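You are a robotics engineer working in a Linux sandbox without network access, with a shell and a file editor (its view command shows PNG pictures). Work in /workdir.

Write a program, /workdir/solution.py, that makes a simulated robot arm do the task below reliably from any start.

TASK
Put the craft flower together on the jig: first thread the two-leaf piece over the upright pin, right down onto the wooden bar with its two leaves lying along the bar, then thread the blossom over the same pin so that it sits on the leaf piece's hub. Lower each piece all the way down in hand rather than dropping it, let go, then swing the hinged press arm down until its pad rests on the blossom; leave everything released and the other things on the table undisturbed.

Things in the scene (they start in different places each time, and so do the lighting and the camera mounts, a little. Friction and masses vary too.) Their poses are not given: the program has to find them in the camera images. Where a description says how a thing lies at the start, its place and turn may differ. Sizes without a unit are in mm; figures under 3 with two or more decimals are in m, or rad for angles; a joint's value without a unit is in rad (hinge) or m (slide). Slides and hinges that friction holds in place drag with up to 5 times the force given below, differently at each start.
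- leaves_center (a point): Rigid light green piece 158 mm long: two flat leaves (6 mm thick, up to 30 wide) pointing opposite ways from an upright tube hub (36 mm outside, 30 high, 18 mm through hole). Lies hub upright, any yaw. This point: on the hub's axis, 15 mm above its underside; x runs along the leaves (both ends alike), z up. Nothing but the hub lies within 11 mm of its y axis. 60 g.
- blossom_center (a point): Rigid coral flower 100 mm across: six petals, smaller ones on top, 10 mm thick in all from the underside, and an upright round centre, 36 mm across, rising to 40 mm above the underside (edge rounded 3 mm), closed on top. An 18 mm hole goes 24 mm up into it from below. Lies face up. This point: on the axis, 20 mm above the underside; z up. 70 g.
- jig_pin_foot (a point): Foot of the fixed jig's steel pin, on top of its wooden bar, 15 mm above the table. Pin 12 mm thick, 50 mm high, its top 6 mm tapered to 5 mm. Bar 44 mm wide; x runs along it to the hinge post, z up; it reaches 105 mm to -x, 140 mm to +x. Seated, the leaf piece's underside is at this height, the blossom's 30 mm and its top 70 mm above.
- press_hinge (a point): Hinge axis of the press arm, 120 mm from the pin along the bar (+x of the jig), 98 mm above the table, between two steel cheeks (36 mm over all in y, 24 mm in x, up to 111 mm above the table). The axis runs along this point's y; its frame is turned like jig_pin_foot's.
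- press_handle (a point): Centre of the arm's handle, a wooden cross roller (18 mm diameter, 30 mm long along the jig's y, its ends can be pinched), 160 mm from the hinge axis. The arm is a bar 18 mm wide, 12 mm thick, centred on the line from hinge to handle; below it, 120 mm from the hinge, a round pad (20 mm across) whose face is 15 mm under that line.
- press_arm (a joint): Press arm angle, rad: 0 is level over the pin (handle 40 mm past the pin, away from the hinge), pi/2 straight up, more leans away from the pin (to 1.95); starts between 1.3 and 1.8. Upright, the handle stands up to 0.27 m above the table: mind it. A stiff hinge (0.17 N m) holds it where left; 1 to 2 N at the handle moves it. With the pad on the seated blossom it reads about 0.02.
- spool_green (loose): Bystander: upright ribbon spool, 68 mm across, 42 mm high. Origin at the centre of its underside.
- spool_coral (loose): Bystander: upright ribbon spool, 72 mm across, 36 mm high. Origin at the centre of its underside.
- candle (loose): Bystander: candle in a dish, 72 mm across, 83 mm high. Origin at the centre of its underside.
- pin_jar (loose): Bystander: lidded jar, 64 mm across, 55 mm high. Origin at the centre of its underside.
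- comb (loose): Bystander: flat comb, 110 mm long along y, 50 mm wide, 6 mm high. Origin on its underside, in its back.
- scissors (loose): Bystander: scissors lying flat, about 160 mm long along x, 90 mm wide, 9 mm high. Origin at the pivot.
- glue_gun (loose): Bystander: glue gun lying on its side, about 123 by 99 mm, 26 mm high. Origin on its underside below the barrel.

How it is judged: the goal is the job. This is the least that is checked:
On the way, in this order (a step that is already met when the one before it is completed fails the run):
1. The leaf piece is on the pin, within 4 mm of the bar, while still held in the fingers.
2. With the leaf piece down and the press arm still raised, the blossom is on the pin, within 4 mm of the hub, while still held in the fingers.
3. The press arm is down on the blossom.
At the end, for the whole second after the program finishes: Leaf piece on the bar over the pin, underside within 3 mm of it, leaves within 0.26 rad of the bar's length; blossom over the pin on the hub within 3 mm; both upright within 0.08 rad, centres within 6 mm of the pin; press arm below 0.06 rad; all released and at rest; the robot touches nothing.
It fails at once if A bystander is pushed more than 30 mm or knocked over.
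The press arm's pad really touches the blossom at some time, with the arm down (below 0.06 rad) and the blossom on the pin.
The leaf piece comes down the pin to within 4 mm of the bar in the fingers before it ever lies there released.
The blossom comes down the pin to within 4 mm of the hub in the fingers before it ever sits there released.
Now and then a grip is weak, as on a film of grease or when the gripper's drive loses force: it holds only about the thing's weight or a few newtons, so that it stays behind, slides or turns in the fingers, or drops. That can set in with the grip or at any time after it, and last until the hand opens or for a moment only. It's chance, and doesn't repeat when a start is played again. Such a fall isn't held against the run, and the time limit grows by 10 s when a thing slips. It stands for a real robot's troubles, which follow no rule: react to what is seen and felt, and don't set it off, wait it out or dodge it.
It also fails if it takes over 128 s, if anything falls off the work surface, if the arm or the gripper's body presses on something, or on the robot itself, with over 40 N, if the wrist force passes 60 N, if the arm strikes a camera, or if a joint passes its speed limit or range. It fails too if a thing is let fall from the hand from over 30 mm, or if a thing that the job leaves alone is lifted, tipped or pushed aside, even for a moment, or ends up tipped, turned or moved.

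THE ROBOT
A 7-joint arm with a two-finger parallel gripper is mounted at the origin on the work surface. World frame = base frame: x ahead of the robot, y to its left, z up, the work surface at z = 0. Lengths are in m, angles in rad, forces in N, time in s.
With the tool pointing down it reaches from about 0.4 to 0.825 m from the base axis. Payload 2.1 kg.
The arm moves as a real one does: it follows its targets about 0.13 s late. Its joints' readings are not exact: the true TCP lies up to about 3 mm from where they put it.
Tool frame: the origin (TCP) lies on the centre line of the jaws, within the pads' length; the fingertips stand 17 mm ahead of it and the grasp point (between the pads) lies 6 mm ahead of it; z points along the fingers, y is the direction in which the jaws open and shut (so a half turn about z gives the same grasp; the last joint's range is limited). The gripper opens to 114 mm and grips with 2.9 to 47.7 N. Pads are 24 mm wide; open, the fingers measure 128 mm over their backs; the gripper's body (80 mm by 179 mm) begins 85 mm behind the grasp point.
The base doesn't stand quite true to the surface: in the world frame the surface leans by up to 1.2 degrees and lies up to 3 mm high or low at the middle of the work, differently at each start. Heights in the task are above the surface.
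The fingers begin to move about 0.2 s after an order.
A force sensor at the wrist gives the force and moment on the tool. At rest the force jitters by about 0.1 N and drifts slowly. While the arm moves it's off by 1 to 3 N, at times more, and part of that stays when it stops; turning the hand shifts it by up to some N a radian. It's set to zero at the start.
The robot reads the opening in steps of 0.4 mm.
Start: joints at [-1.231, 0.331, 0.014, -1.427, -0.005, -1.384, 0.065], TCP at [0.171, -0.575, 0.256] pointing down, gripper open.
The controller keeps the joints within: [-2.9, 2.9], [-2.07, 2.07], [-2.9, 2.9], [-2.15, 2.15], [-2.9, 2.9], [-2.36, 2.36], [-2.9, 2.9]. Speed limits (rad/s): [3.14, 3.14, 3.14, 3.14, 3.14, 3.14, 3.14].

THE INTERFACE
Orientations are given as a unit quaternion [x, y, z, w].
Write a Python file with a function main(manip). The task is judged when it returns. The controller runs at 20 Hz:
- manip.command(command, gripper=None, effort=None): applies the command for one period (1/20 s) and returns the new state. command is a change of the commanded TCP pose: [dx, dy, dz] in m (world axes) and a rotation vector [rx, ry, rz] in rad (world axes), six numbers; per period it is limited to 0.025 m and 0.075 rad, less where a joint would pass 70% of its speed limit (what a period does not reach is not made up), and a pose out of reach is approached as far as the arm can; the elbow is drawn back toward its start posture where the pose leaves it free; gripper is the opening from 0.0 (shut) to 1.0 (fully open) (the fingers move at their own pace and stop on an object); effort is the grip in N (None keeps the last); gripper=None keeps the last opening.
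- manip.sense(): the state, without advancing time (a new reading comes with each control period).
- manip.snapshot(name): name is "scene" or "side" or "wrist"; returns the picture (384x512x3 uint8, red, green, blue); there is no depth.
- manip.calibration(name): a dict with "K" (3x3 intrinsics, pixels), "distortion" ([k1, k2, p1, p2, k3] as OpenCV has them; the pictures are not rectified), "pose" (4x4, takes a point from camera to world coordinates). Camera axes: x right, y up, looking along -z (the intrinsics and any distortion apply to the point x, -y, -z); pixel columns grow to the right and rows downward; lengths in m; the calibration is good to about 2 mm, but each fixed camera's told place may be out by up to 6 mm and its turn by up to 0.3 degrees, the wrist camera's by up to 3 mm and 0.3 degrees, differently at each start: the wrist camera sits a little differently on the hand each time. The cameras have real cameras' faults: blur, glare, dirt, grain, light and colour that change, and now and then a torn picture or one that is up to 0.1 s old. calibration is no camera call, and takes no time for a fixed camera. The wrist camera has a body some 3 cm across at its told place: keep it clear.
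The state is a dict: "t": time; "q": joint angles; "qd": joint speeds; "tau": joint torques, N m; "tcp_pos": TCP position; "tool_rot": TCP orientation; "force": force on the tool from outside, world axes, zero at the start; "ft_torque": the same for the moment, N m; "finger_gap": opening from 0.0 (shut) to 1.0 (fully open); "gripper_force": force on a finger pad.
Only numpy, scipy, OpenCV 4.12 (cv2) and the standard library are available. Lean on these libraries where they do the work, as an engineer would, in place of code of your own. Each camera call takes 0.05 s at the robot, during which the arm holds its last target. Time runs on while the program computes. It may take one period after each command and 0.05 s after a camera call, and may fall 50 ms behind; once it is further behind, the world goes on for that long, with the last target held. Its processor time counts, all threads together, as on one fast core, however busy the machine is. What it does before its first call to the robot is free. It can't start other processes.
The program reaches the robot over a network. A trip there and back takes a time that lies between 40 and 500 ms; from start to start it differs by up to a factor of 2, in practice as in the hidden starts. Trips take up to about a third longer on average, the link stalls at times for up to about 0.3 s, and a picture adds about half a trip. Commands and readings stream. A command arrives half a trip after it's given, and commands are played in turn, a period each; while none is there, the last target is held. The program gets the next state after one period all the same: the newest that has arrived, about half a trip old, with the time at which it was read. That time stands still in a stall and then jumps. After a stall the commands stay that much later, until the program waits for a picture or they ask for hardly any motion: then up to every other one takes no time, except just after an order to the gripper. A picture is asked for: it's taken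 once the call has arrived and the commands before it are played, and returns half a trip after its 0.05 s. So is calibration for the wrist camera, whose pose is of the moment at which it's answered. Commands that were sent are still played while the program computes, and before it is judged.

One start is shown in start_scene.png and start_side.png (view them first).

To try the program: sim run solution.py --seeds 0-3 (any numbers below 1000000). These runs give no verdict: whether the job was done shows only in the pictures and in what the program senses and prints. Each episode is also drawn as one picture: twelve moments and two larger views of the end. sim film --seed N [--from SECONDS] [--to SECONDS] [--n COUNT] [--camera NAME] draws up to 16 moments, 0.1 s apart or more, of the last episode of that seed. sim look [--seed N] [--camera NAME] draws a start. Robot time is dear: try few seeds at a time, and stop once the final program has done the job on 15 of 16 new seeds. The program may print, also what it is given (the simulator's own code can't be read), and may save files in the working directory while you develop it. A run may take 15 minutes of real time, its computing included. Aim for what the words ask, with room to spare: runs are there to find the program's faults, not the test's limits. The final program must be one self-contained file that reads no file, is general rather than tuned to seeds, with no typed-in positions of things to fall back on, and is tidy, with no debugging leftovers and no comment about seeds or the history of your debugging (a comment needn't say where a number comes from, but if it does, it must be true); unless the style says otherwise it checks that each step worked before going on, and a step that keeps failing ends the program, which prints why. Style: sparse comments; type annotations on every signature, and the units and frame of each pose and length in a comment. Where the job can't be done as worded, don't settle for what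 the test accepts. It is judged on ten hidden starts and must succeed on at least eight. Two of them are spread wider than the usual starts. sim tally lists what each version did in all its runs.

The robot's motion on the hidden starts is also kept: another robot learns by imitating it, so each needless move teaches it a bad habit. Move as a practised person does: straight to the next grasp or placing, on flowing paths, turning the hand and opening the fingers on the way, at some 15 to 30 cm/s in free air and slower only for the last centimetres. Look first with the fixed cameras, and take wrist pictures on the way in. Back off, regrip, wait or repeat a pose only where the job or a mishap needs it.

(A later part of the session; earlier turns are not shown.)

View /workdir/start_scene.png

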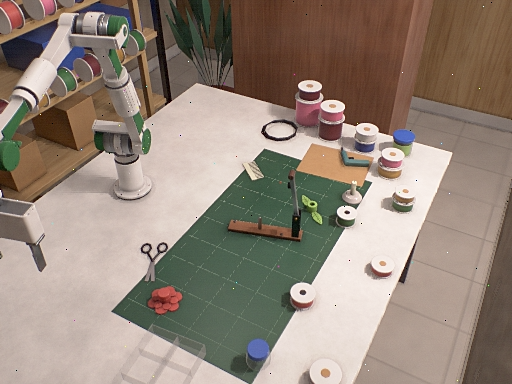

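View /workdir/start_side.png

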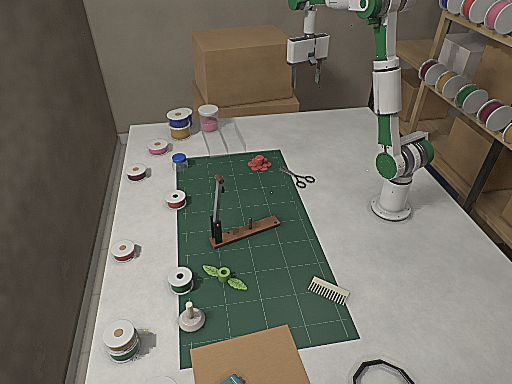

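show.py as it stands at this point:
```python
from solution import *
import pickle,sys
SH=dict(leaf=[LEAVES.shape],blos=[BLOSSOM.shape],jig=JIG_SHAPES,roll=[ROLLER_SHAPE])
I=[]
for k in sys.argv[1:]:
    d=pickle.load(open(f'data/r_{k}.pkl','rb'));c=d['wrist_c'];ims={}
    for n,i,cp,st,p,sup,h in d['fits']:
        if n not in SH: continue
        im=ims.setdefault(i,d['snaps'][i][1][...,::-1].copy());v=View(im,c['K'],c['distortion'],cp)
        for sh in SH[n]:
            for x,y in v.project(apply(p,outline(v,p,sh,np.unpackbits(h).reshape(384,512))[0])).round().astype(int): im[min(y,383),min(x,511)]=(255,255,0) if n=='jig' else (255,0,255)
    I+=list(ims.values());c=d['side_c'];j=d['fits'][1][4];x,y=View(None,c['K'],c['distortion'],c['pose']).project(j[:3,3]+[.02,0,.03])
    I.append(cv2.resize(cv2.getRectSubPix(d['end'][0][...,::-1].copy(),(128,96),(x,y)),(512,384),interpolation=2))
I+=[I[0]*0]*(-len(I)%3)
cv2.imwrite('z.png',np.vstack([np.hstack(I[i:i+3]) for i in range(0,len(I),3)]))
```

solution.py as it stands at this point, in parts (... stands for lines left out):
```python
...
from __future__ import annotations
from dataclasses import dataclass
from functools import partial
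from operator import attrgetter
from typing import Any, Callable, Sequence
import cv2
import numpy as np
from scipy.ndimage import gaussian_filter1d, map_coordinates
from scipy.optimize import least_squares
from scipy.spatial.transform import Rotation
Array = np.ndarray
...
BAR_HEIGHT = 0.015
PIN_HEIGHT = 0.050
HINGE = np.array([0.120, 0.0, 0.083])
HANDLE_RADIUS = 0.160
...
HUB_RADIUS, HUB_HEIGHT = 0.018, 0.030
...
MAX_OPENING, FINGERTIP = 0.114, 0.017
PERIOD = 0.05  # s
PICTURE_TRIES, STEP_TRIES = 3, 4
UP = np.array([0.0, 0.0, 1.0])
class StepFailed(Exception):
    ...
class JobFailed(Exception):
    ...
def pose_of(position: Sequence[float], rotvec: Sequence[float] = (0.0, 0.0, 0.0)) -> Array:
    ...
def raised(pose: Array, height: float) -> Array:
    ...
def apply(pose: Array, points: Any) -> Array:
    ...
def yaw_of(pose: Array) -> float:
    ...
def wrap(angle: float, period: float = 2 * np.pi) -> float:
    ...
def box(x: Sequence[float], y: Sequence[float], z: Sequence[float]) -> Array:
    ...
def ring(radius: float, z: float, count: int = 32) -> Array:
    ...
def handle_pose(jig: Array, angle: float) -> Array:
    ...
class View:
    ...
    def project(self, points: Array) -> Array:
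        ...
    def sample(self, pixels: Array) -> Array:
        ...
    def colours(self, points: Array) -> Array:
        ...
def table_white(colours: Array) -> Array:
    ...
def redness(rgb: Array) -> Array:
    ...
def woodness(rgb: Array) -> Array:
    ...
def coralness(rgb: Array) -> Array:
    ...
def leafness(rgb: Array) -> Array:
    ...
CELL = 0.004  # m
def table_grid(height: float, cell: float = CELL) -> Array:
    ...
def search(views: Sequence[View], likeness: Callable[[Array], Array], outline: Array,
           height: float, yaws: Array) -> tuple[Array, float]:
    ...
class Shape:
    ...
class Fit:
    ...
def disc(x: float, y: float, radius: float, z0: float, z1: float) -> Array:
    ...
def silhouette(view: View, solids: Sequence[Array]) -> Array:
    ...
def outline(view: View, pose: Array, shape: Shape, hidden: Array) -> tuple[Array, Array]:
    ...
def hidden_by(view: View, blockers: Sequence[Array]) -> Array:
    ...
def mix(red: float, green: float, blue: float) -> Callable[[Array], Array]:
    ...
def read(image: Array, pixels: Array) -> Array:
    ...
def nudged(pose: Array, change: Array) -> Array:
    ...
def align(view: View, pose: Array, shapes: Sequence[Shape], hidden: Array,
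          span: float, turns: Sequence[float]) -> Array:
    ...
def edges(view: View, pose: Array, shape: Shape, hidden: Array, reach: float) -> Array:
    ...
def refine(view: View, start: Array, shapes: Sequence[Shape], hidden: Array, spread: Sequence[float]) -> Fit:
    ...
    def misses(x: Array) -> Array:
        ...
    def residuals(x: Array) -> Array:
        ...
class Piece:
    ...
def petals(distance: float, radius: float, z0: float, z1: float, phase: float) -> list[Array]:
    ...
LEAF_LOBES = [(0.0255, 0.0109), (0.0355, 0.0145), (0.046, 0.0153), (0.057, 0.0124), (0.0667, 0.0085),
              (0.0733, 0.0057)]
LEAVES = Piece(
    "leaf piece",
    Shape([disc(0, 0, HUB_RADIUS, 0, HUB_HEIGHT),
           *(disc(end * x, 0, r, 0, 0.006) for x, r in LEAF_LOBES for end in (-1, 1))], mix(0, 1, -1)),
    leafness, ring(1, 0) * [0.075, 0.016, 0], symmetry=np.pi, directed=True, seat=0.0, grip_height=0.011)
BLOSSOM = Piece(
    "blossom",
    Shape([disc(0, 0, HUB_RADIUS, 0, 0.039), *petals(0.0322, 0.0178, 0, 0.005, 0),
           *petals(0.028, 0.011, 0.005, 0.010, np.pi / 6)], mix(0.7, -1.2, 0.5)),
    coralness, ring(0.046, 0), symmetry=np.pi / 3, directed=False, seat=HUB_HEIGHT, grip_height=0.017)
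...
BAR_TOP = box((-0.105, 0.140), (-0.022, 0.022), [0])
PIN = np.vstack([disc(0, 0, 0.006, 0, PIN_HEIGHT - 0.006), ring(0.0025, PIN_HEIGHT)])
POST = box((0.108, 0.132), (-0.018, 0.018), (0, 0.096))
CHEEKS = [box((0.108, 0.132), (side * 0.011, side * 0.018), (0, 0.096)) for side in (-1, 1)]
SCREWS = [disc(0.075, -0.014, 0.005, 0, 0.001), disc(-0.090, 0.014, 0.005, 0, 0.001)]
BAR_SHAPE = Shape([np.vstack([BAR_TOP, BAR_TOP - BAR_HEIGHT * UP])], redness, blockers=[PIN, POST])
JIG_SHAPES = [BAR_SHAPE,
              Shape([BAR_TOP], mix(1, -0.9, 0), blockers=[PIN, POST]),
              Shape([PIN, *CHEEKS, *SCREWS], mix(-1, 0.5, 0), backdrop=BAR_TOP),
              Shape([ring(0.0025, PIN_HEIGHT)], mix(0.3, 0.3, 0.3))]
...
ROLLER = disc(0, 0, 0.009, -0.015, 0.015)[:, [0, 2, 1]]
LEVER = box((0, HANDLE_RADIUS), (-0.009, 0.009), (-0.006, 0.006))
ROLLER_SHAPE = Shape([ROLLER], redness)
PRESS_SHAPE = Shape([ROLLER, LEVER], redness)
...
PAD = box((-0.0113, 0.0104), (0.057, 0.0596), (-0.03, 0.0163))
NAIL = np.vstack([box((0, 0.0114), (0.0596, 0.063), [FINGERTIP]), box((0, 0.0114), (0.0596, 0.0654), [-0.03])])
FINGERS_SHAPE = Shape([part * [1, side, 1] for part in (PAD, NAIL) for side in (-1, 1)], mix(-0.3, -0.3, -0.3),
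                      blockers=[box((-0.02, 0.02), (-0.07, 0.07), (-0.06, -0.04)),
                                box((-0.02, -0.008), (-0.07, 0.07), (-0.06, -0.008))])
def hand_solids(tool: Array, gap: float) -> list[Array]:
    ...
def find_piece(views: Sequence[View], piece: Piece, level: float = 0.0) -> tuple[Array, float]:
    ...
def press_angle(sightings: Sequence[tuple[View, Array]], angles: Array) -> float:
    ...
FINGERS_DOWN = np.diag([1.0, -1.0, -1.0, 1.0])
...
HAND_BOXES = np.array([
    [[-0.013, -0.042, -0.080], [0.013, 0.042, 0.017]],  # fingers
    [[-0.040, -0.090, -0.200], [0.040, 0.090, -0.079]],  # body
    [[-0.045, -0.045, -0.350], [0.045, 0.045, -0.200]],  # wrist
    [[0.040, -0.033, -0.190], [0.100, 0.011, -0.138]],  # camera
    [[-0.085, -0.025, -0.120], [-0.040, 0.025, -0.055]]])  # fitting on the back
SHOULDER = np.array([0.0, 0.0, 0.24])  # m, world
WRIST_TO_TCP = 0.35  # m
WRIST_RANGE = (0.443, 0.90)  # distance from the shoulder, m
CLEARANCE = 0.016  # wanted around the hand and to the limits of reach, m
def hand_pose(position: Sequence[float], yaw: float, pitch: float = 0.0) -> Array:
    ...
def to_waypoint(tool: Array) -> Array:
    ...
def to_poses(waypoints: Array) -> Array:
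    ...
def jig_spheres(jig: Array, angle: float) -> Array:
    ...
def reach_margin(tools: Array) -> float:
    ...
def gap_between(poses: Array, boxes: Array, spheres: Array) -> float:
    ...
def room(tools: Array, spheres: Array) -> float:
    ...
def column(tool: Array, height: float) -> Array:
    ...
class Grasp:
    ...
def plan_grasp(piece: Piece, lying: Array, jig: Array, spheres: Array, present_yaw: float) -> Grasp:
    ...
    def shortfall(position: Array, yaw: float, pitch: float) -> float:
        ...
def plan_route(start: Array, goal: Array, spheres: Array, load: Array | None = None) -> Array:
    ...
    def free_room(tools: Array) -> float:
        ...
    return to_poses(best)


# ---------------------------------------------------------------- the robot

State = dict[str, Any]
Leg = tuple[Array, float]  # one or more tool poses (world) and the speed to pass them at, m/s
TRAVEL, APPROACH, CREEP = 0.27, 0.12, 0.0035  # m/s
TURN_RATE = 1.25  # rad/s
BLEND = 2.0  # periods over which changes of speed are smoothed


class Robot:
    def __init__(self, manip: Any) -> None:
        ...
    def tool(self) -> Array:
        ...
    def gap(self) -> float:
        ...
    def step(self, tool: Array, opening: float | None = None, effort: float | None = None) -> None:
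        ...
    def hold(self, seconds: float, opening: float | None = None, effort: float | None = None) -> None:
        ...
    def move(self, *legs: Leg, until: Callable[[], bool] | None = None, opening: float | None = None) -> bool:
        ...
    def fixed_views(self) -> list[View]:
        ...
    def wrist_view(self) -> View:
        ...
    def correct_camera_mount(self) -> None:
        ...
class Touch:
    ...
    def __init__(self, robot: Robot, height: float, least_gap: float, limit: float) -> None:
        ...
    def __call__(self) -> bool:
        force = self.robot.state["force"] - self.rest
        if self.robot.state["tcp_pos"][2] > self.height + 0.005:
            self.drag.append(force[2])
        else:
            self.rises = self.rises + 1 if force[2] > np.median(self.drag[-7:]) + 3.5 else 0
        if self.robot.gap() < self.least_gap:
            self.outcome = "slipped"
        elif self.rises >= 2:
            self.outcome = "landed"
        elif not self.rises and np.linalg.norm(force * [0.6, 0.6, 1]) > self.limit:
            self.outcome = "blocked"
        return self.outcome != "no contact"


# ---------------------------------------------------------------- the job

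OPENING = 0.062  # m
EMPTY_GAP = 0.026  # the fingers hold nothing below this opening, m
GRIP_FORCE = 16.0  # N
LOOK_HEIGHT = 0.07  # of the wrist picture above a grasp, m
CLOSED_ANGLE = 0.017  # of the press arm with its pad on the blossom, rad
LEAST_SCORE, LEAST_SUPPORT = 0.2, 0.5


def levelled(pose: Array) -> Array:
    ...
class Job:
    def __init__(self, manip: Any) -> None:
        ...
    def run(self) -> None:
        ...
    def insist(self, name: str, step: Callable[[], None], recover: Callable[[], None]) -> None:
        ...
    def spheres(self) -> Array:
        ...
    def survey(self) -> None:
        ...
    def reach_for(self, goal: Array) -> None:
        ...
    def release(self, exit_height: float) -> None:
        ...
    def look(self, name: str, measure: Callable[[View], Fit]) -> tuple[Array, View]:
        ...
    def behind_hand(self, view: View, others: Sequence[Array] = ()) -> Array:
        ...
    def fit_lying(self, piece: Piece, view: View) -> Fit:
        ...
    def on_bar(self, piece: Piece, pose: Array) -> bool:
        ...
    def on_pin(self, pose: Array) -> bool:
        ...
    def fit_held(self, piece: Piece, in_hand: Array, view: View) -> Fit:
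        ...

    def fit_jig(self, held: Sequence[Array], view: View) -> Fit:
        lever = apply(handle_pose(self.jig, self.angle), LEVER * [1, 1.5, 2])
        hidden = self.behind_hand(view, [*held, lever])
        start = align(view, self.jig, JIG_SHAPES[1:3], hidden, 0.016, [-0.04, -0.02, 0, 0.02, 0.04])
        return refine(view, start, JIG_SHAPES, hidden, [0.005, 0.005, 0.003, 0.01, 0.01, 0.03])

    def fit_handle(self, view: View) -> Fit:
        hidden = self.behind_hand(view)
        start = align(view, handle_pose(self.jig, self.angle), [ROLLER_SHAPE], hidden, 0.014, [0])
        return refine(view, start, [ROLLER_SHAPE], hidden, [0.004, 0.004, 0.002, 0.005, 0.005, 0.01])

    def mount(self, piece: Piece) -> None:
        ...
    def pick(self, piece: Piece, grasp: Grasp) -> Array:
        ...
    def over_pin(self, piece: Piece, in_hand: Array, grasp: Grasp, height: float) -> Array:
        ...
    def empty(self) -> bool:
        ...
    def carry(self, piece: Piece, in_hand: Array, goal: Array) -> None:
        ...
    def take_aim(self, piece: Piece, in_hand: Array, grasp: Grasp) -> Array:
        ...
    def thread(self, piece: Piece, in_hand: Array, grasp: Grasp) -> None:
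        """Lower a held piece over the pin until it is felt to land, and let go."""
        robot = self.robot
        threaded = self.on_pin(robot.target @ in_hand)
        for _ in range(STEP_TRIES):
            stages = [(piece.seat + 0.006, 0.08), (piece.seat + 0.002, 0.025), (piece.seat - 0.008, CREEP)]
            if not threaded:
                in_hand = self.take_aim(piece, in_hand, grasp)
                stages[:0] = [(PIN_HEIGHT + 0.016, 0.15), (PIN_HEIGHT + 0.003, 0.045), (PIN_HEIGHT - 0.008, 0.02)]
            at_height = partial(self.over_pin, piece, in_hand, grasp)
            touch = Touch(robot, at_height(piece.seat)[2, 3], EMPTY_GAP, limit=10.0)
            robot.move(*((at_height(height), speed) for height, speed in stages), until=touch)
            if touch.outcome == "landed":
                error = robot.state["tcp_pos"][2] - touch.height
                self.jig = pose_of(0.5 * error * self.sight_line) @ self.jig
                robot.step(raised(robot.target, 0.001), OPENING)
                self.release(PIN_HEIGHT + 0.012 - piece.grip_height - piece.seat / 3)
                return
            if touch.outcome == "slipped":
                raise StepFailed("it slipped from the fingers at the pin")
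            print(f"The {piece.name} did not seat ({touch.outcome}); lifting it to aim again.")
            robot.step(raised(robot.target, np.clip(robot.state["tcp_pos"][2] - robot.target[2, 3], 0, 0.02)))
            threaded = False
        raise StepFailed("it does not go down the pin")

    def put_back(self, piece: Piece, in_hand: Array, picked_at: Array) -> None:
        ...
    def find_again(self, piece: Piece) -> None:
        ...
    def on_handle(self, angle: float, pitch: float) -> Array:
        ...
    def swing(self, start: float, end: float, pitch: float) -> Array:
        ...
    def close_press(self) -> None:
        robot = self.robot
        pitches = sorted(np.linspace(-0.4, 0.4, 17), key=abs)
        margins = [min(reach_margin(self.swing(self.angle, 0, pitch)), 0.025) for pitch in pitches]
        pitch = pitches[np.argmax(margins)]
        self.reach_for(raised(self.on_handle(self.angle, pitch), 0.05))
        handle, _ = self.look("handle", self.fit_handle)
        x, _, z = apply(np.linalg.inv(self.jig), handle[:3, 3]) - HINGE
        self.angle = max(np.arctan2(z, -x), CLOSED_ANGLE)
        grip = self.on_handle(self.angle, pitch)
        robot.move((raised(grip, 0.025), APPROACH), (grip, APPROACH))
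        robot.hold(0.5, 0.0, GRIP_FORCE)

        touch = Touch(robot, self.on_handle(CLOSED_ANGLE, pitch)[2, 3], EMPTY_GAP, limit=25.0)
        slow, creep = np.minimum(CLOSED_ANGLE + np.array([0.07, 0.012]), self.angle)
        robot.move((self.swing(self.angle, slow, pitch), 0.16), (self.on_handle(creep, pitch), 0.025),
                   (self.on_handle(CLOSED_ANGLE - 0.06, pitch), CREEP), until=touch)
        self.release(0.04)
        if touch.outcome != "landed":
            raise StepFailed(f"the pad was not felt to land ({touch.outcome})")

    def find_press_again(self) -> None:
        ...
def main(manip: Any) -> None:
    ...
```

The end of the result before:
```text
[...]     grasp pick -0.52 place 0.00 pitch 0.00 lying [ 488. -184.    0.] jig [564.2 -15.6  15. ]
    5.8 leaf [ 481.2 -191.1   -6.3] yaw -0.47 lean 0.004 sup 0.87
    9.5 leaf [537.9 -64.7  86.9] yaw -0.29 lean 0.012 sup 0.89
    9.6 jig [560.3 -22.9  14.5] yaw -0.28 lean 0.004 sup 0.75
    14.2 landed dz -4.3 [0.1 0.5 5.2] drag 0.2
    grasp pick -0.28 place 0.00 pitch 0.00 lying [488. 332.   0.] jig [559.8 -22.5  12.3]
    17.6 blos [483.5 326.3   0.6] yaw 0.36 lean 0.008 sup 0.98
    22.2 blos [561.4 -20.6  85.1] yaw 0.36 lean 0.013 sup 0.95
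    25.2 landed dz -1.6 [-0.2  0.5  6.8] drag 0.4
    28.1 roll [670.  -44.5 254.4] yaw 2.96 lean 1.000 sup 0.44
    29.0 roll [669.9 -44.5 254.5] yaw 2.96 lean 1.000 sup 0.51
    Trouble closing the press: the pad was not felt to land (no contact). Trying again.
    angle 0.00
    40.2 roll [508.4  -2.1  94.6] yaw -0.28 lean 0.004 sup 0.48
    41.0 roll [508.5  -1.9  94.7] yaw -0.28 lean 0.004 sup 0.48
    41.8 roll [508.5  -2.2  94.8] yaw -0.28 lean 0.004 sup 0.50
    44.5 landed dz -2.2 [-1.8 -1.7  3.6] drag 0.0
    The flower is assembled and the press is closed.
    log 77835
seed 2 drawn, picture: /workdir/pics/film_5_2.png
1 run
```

```bash
cd /workdir; python3 show.py 77835; cat > tr.py <<'E'
import pickle,sys,numpy as np
np.set_printoptions(precision=1,suppress=True)
d=pickle.load(open(f'data/r_{sys.argv[1]}.pkl','rb'));a,b,n=map(float,sys.argv[2:5]);z=0
for i,(c,s,g) in enumerate(d['log']):
    z+=c[2]
    if a<s['t']<b and(i%n==0 or g is not None):print('%.2f'%s['t'],'cz %.1f'%(z*1e3+253),s['tcp_pos']*1e3,s['force'],'%.1f %.1f'%(s['finger_gap']*114,s['gripper_force']),g)
E
python3 tr.py 77835 29.5 39 4; python3 tr.py 77835 11.5 15.5 4
```

View /workdir/z.png

```text
29.53 cz 265.1 [680.  -56.8 305.1] [0.7 0.5 0.7] 62.0 0.0 None
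29.74 cz 254.2 [675.9 -56.2 295.4] [-0.9  0.6  0.6] 62.0 0.0 None
29.88 cz 253.6 [671.1 -53.6 282.9] [-0.8 -0.6 -0.7] 62.0 0.0 0.0
29.93 cz 253.6 [669.8 -53.1 277.7] [-1.2 -1.7 -1.4] 62.0 0.0 None
30.14 cz 253.6 [667.5 -52.4 260.4] [-0.7  0.6  0.2] 62.0 0.0 None
30.34 cz 253.6 [667.5 -52.4 256.8] [-0.1  0.2  0.3] 62.0 0.0 None
30.53 cz 252.9 [667.4 -52.5 256.5] [-0.2  0.5 -0.2] 51.8 0.0 None
30.63 cz 248.1 [667.2 -53.1 256.4] [-0.9 -1.5 -1.1] 38.4 0.9 None
30.93 cz 237.2 [666.1 -57.2 256.3] [-0.1 -1.1  1. ] 28.9 16.0 None
31.14 cz 220.5 [665.9 -57.  256.3] [ 3.4 -3.2  1. ] 28.9 16.0 None
31.34 cz 198.8 [649.8 -52.3 255.3] [ 2.6 -6.7  5.3] 28.9 15.9 None
31.53 cz 172.9 [623.2 -44.4 249.7] [-0.6 -4.9  9.3] 28.9 15.9 None
31.69 cz 143.9 [598.  -36.9 239.7] [-3.1 -3.8 10.7] 28.5 16.0 None
31.94 cz 116.2 [564.  -26.7 216.2] [-8.7 -2.  13.7] 28.5 16.1 None
32.14 cz 104.0 [540.7 -19.6 190.2] [-12.2  -0.9  13.5] 28.5 16.1 None
32.34 cz 99.6 [523.7 -14.3 160.2] [-11.8   1.6  11. ] 28.5 16.1 None
32.48 cz 98.1 [516.6 -12.  140.9] [-12.5  -1.3   7.7] 28.5 16.0 None
32.72 cz 97.4 [510.7  -9.8 113. ] [-11.4  -1.4   4.9] 28.9 16.0 None
32.91 cz 96.7 [509.8  -9.5 105.2] [-11.7  -1.9   4.3] 28.9 16.0 None
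33.12 cz 96.0 [509.6  -9.4 101.8] [-11.2  -1.9   4.2] 28.9 16.0 None
33.33 cz 95.3 [509.6  -9.4 100.8] [-11.   -1.6   4.2] 28.9 16.0 None
33.52 cz 94.6 [509.5  -9.4 100. ] [-11.4  -1.8   4.3] 28.9 16.0 None
33.74 cz 93.9 [509.4  -9.3  99.2] [-11.4  -2.    4.5] 28.9 16.0 None
33.94 cz 93.2 [509.4  -9.3  98.5] [-10.8  -2.1   4.1] 28.9 16.0 None
34.12 cz 92.5 [509.4  -9.3  97.9] [-10.8  -1.5   4.5] 28.9 16.0 None
34.32 cz 91.8 [509.4  -9.3  97.2] [-10.6  -1.6   4.3] 28.9 16.0 None
34.47 cz 91.1 [509.4  -9.3  96.6] [-10.7  -1.6   4. ] 28.9 16.0 None
34.73 cz 90.4 [509.3  -9.3  95.6] [-11.2  -1.4   3.9] 28.9 16.0 None
34.92 cz 89.7 [509.3  -9.3  95. ] [-11.2  -1.8   4. ] 28.9 16.0 None
35.13 cz 89.0 [509.3  -9.2  94.2] [-11.3  -1.5   3.9] 28.9 16.0 None
35.29 cz 88.3 [509.3  -9.2  93.6] [-11.1  -1.6   4.1] 28.9 16.0 None
35.51 cz 87.6 [509.3  -9.2  92.9] [-11.2  -1.6   3.9] 28.9 16.0 None
35.74 cz 87.3 [509.2  -9.2  92. ] [-10.8  -1.4   3.7] 28.9 16.0 None
35.88 cz 87.3 [509.3  -9.2  91.5] [-10.5  -1.5   3.9] 28.9 16.0 0.543859649122807
35.92 cz 87.3 [509.3  -9.2  91.4] [-10.7  -1.6   3.9] 28.9 16.0 None
36.14 cz 87.3 [509.3  -9.1  90.6] [-11.2  -1.2   3.9] 28.9 16.0 None
36.33 cz 89.3 [509.3  -9.2  90. ] [-11.1  -1.2   3.9] 28.9 16.0 None
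36.52 cz 105.5 [516.6  -9.6  90.2] [ 0.5 -1.   0.3] 33.5 0.4 None
36.72 cz 129.3 [520.1  -4.   89.8] [ 0.1  0.1 -0.2] 57.5 0.0 None
36.93 cz 150.5 [520.3  -7.6  93.7] [-0.5  0.2 -0.8] 62.0 0.0 None
37.12 cz 157.2 [521.   -9.3 111.8] [ 1.3  0.4 -0.1] 62.0 0.0 None
38.76 cz 157.1 [521.3 -11.3 159.9] [-0.   0.2 -0.3] 62.0 0.0 0.543859649122807
38.88 cz 155.4 [521.3 -11.3 159.9] [ 0.1  0.1 -0. ] 62.0 0.0 None
11.66 cz 42.3 [560.5 -23.2  66.1] [ 0.   0.7 -0.8] 34.6 16.0 None
11.84 cz 41.5 [560.3 -23.2  53.4] [ 0.3 -0.4 -0.5] 34.6 16.0 None
12.06 cz 40.8 [560.3 -23.2  46. ] [ 0.1  0.3 -0.8] 34.6 16.0 None
12.27 cz 40.1 [560.4 -23.2  44.5] [ 0.3  0.  -0.5] 34.6 16.0 None
12.46 cz 39.4 [560.1 -23.2  43.6] [ 0.3  0.1 -0.5] 34.6 16.0 None
12.67 cz 38.7 [559.9 -23.2  42.7] [-0.1  0.  -0.4] 34.6 16.0 None
12.83 cz 38.0 [559.7 -23.2  42. ] [-0.1  0.5 -0.2] 34.6 16.0 None
13.06 cz 37.3 [559.5 -23.3  41.1] [ 0.1  0.2 -0.5] 34.6 16.0 None
13.26 cz 36.6 [559.4 -23.3  40.4] [-0.1  0.7 -0.3] 34.6 16.0 None
13.42 cz 35.9 [559.8 -23.3  40. ] [-0.2  0.  -0.5] 34.6 16.0 None
13.67 cz 35.2 [560.3 -23.3  39.4] [ 0.1  0.2 -0.5] 34.6 16.0 None
13.85 cz 34.5 [560.3 -23.3  39. ] [-0.   0.1  0.2] 34.6 16.0 None
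14.06 cz 33.8 [560.3 -23.2  38.9] [0.  0.3 2.9] 34.6 16.0 None
14.21 cz 34.5 [560.3 -23.3  38.9] [-0.5  0.6  5.8] 34.6 16.0 0.543859649122807
14.26 cz 34.5 [560.3 -23.3  38.9] [-0.7  0.7  6.8] 34.6 16.0 0.543859649122807
14.42 cz 34.5 [560.3 -23.3  38.9] [-1.3  1.   8.8] 34.6 16.0 None
14.61 cz 34.7 [560.3 -23.3  38.9] [-2.2  1.1 11. ] 34.6 16.0 0.543859649122807
14.67 cz 35.6 [560.3 -23.3  38.9] [-1.9  1.3 10. ] 34.6 16.0 None
14.86 cz 53.5 [562.8 -23.2  37.6] [0.7 0.5 0.1] 43.0 0.0 None
15.05 cz 83.0 [561.  -23.3  37.1] [-0.1  0.5  0.1] 61.3 0.0 None
15.25 cz 98.3 [558.1 -23.2  39.5] [-1.4  1.1 -1.3] 62.0 0.0 None
15.46 cz 107.4 [559.5 -21.5  68. ] [-0.5  0.1  0.3] 62.0 0.0 None
```

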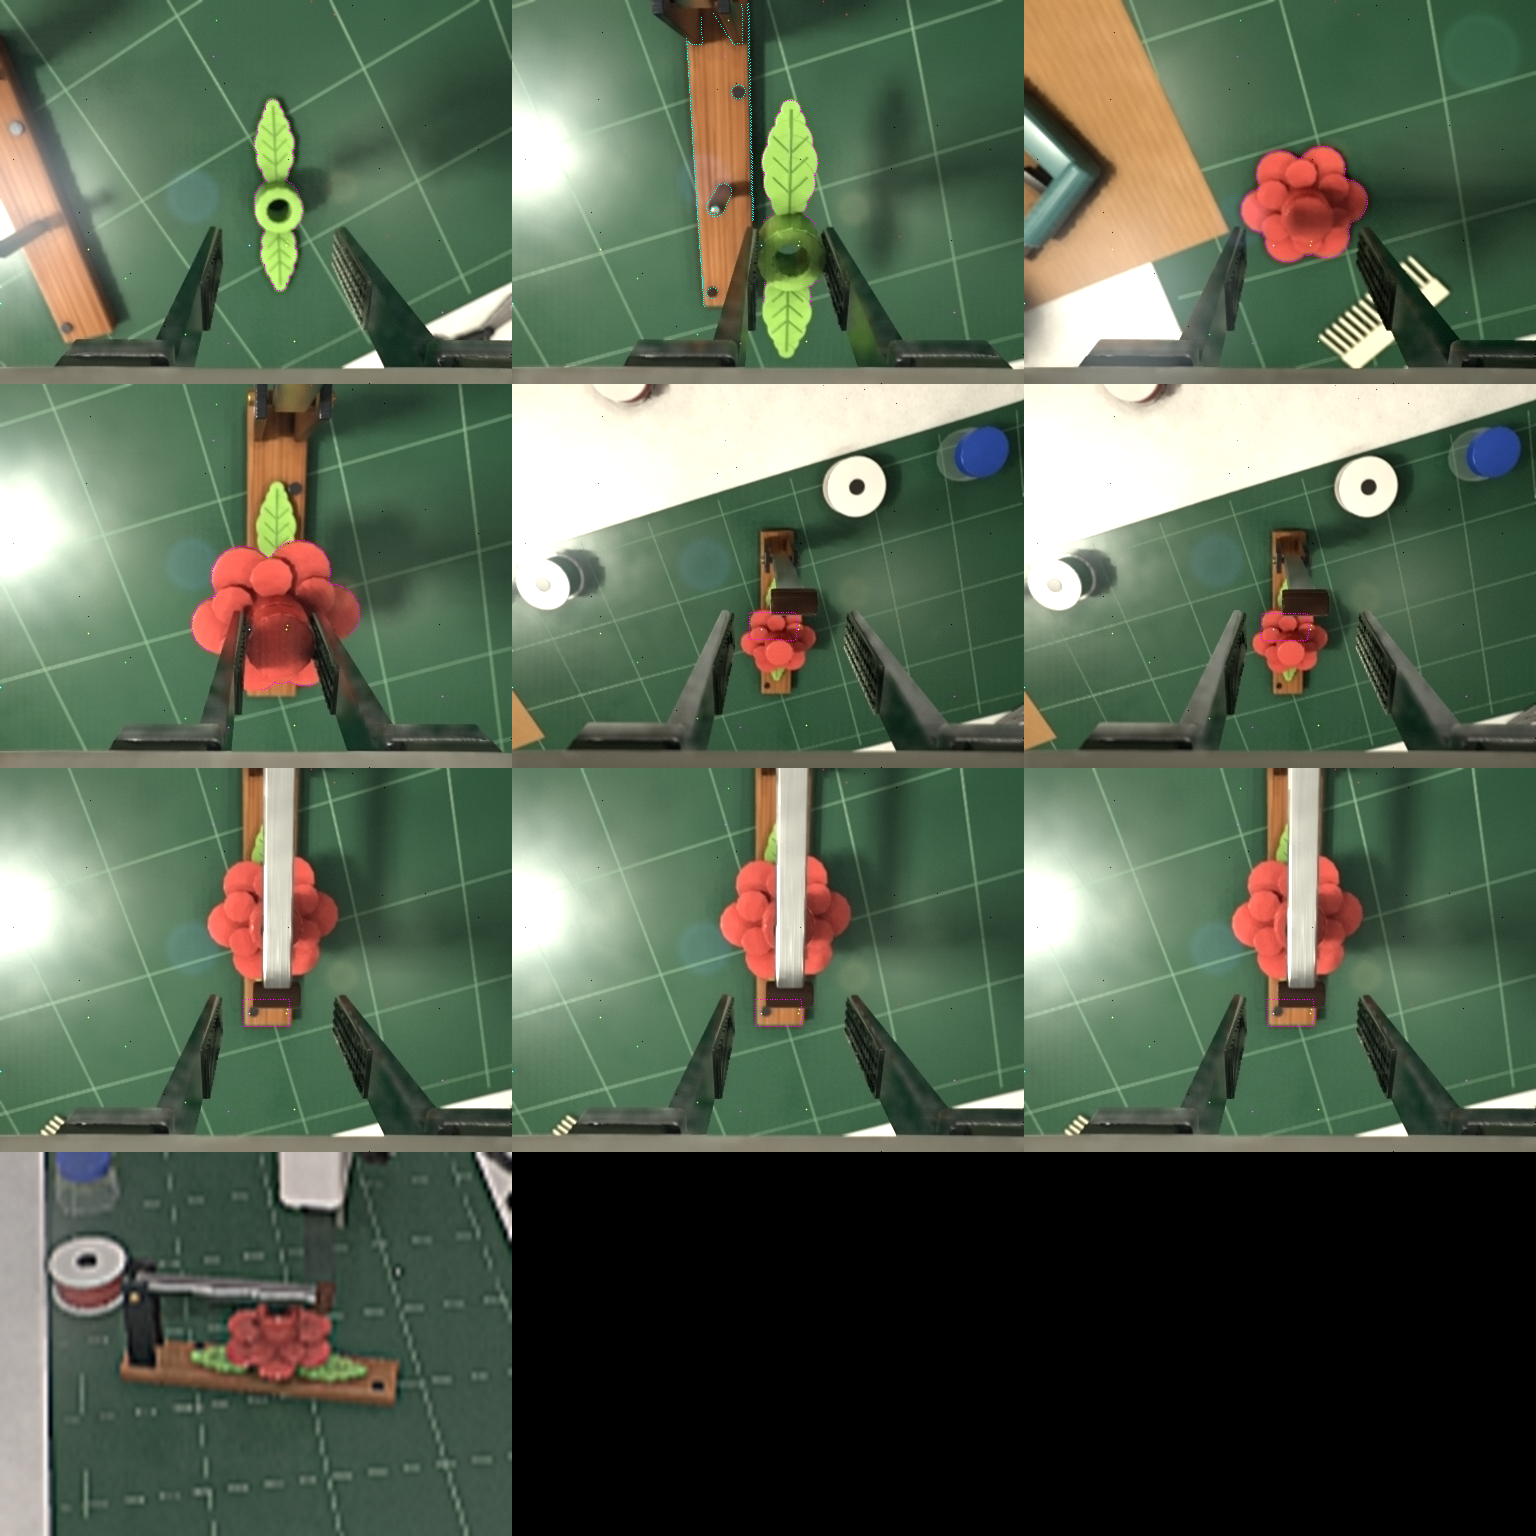

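```bash
cd /workdir; python3 - <<'E'
p='src/d_models.py';s=open(p).read()
s+='''def fit_handle(view: View, start: Array, hidden: Array) -> Fit:
    """Find the roller near a world pose: an evenly brown patch, whatever lies behind it."""
    shifts = box(np.linspace(-0.02, 0.02, 33), np.linspace(-0.009, 0.009, 15), [0])
    shifts = apply(pose_of([0, 0, 0], np.arctan2(-start[0, 1], start[1, 1]) * UP), shifts)
    points, normals = outline(view, start, ROLLER_SHAPE, np.zeros_like(hidden))
    rim = view.project(apply(start, points) + shifts[:, None])
    face = view.colours(apply(start, np.vstack([0.7 * points, 0.35 * points])) + shifts[:, None])
    contrast = np.linalg.norm(np.sqrt(view.sample(rim - 2 * normals)) - np.sqrt(view.sample(rim + 2 * normals)), axis=2)
    brown = np.interp(redness(face), [-0.05, 0.1, 0.6, 0.85], [0, 1, 1, 0]).mean(1)
    best = np.argmax(np.tanh(contrast / 0.12).mean(1) + 0.7 * brown - np.sqrt(face).std(1).sum(1)
                     - 0.5 * np.sqrt(face[..., 0]).mean(1))
    colour = np.median(face[best], axis=0)

    def sameness(rgb: Array) -> Array:
        return -np.minimum(np.linalg.norm(rgb - colour, axis=-1), 0.4)

    return refine(view, pose_of(shifts[best]) @ start, [Shape([ROLLER], sameness)], hidden,
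                  [0.002, 0.002, 0.001, 0.005, 0.005, 0.01])


'''
open(p,'w').write(s)
p='src/f_job.py';s=open(p).read()
s=s[:s.index('    def fit_handle')]+s[s.index('    def mount'):]
s=s.replace('''        handle, _ = self.look("handle", self.fit_handle)
        x, _, z = apply(np.linalg.inv(self.jig), handle[:3, 3]) - HINGE
        self.angle = max(np.arctan2(z, -x), CLOSED_ANGLE)
''','''        view = robot.wrist_view()
        fit = fit_handle(view, handle_pose(self.jig, self.angle), self.behind_hand(view))
        if fit.support >= LEAST_SUPPORT:  # otherwise the angle from the fixed cameras stands
            x, y, z = apply(np.linalg.inv(self.jig), fit.pose[:3, 3])
            self.jig = self.jig @ pose_of([0, 0, 0], [-y / z, 0, 0])
            self.angle = max(np.arctan2(z - HINGE[2], HINGE[0] - x), CLOSED_ANGLE)
''').replace("robot.hold(0.5, 0.0, GRIP_FORCE)","robot.hold(0.5, 0.0, HANDLE_FORCE)").replace("GRIP_FORCE = 16.0","GRIP_FORCE, HANDLE_FORCE = 20.0, 25.0").replace("piece.seat - 0.008","piece.seat - 0.011").replace("CLOSED_ANGLE - 0.06","CLOSED_ANGLE - 0.08")
open(p,'w').write(s)
p='src/e_plan.py';s=open(p).read()
s=s.replace("0.12, 0.0035","0.12, 0.005").replace("np.median(self.drag[-7:]) + 3.5","min(np.median(self.drag[-7:]), 6) + 3.5")
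open(p,'w').write(s)
E
cat src/*.py > solution.py; cat solution.py harness.py > dev.py
python3 - <<'E'
from solution import *
import pickle
d=pickle.load(open('data/r_77835.pkl','rb'));c=d['wrist_c'];j=raised([f[4] for f in d['fits'] if f[0]=='jig'][0],-.003)
for n,i,cp,st,p,sup,h in d['fits']:
    if n=='roll':
        f=np.float32(cv2.medianBlur(d['snaps'][i][1],3));v=View(f/(3*f.mean()),c['K'],c['distortion'],cp)
        r=fit_handle(v,handle_pose(j,1.6 if p[2,3]>.2 else 0),np.unpackbits(h).reshape(384,512));print(v.project(r.pose[:3,3]),r.support,apply(np.linalg.inv(j),r.pose[:3,3]))
E
sim run dev.py --seeds 4-7 | tee out.txt; python3 show.py $(awk '/^ *log /{print $2}' out.txt | head -2); cp z.png z1.png;  python3 show.py $(awk '/^ *log /{print $2}' out.txt | tail -2)
```

View /workdir/z1.png

View /workdir/z.png

```text
[281.20119032 217.07668079] 0.7 [ 0.12794855 -0.00511806  0.2427284 ]
[280.39992271 217.88793877] 0.6833333333333333 [ 0.12768714 -0.00470321  0.24265416]
[275.82607356 225.57031131] 0.6271186440677966 [-0.04213888 -0.00096119  0.08307462]
[276.69275587 225.26713288] 0.6271186440677966 [-0.04208798 -0.00118668  0.08307437]
[276.77067933 225.43879624] 0.6610169491525424 [-0.04220287 -0.00151271  0.08297236]
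seed 4: ran (33.36 s, 0.51 s of it while the program computed)
  peaks (forces smoothed over 0.04 s; joint_speed as a share of its limit): {'wrist_N': 20.81, 'joint_speed': 0.5}
  printed:
    angle 1.70
    1.8 fing [ 171.6 -576.2  250.5] yaw -1.28 lean 0.003 sup 1.00
    grasp pick 0.70 place 0.00 pitch 0.00 lying [ 476. -244.    0.] jig [451.1 -61.   15. ]
    4.9 leaf [ 481.4 -247.     2.8] yaw 0.75 lean 0.008 sup 0.89
    8.5 leaf [ 423.  -109.2   87.2] yaw -0.29 lean 0.007 sup 0.82
    8.6 jig [456.  -63.7  17.6] yaw -0.29 lean 0.005 sup 0.89
    11.7 landed dz -2.0 [-0.5  0.2  6.6] drag -0.4
    grasp pick -0.29 place 0.00 pitch 0.00 lying [444. 284.   0.] jig [455.8 -63.5  16.6]
    14.8 blos [449.1 283.2   1.1] yaw 0.17 lean 0.005 sup 0.98
    18.9 blos [456.8 -62.9  89.1] yaw 0.17 lean 0.009 sup 0.93
    21.0 landed dz 0.0 [-1.1  0.3  4.2] drag 0.1
    23.7 fing [581.8 -96.6 257.9] yaw 2.88 lean 0.991 sup 0.52
    30.2 landed dz -9.7 [-9.5  1.8 11.9] drag 6.7
    The flower is assembled and the press is closed.
    log 21166
seed 5: ran (43.58 s, 0.64 s of it while the program computed)
  peaks (forces smoothed over 0.04 s; joint_speed as a share of its limit): {'wrist_N': 15.67, 'joint_speed': 0.52}
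  printed:
    angle 1.74
    1.8 fing [ 174.2 -574.6  251.7] yaw -1.28 lean 0.007 sup 0.96
    grasp pick -1.57 place 0.00 pitch 0.00 lying [388. 336.   0.] jig [461.4 -79.5  15. ]
    6.7 leaf [387.3 343.5   2.5] yaw -1.51 lean 0.005 sup 0.82
    11.0 leaf [461.4 -24.   85.8] yaw -0.14 lean 0.009 sup 0.89
    11.1 jig [462.2 -74.7  16. ] yaw -0.14 lean 0.016 sup 0.67
    15.3 landed dz -6.6 [-1.8 -0.6  2.7] drag -1.5
    grasp pick -0.14 place 0.00 pitch 0.00 lying [ 588. -280.    0.] jig [461.2 -75.4  12.7]
    18.3 blos [ 583.4 -282.7   -8.7] yaw 0.95 lean 0.005 sup 0.95
    22.2 blos [461.4 -74.3  85.2] yaw 0.96 lean 0.013 sup 0.95
    25.0 landed dz -3.3 [-1.9 -0.5  7. ] drag -0.2
    27.8 fing [ 608.8 -104.   250.3] yaw 3.07 lean 0.984 sup 0.58
    Trouble closing the press: the pad was not felt to land (no contact). Trying again.
    angle 0.00
    38.1 fing [403.7 -64.8  94.3] yaw -0.14 lean 0.029 sup 0.55
    40.2 landed dz 0.0 [-0.4 -5.5  4. ] drag 0.0
    The flower is assembled and the press is closed.
    log 92514
seed 6: ran (35.66 s, 0.21 s of it while the program computed)
  peaks (forces smoothed over 0.04 s; joint_speed as a share of its limit): {'wrist_N': 20.45, 'joint_speed': 0.47}
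  printed:
    angle 1.76
    1.9 fing [ 171.2 -573.3  252.8] yaw -1.28 lean 0.010 sup 0.97
    grasp pick -1.75 place 0.00 pitch 0.00 lying [652. 280.   0.] jig [438.8  49.5  15. ]
    6.9 leaf [653.8 281.3  -1.2] yaw 1.36 lean 0.009 sup 0.82
    11.2 leaf [434.  107.3  87.1] yaw 3.05 lean 0.010 sup 0.84
    11.2 jig [439.3  51.   14.7] yaw -0.07 lean 0.010 sup 0.78
    14.0 landed dz 0.1 [-0.9 -0.   4.8] drag -0.7
    grasp pick -0.07 place 0.00 pitch 0.00 lying [ 412. -284.    0.] jig [439.3  51.   14.7]
    17.3 blos [ 4.131e+02 -2.826e+02  2.000e-01] yaw 0.80 lean 0.002 sup 0.93
    21.6 blos [437.5  51.5  86. ] yaw 0.80 lean 0.009 sup 0.84
    23.9 landed dz 0.5 [-0.9  0.1  5.7] drag -0.1
    26.8 fing [590.9  35.  253.7] yaw 3.10 lean 0.981 sup 0.75
    32.2 landed dz -4.2 [-3.9  4.2  8.1] drag 2.4
    The flower is assembled and the press is closed.
    log 05710
seed 7: ran (34.01 s, 0.41 s of it while the program computed)
  peaks (forces smoothed over 0.04 s; joint_speed as a share of its limit): {'wrist_N': 20.37, 'joint_speed': 0.25}
  printed:
    angle 1.52
    2.1 fing [ 175.  -572.1  251.4] yaw -1.28 lean 0.010 sup 0.97
    grasp pick 0.00 place 0.00 pitch 0.00 lying [ 464. -352.    0.] jig [510.9 135.3  15. ]
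    5.0 leaf [ 458.7 -356.    -9.5] yaw 0.07 lean 0.004 sup 0.86
    9.8 leaf [490.4  82.9  89.3] yaw -0.19 lean 0.009 sup 0.96
    9.8 jig [511.2 133.5  16.2] yaw -0.18 lean 0.013 sup 0.87
    13.2 landed dz -1.0 [0.3 0.1 6.3] drag -0.2
    grasp pick 0.02 place 0.20 pitch 0.00 lying [552. 236.   0.] jig [511.1 133.6  15.7]
    15.8 blos [553.8 234.2   2.7] yaw 0.46 lean 0.002 sup 0.98
    19.1 blos [511.3 135.1  87.5] yaw 0.47 lean 0.007 sup 0.99
    21.6 landed dz -0.5 [-1.5  0.8  5.5] drag 0.6
    24.4 fing [621.3 106.7 257.8] yaw 0.08 lean 0.999 sup 0.70
    30.4 landed dz -8.2 [-6.   4.3 10. ] drag 4.6
    The flower is assembled and the press is closed.
    log 62580
seed 4 drawn, picture: /workdir/pics/film_9_4.png
seed 5 drawn, picture: /workdir/pics/film_9_5.png
seed 6 drawn, picture: /workdir/pics/film_9_6.png
seed 7 drawn, picture: /workdir/pics/film_9_7.png
4 run
```

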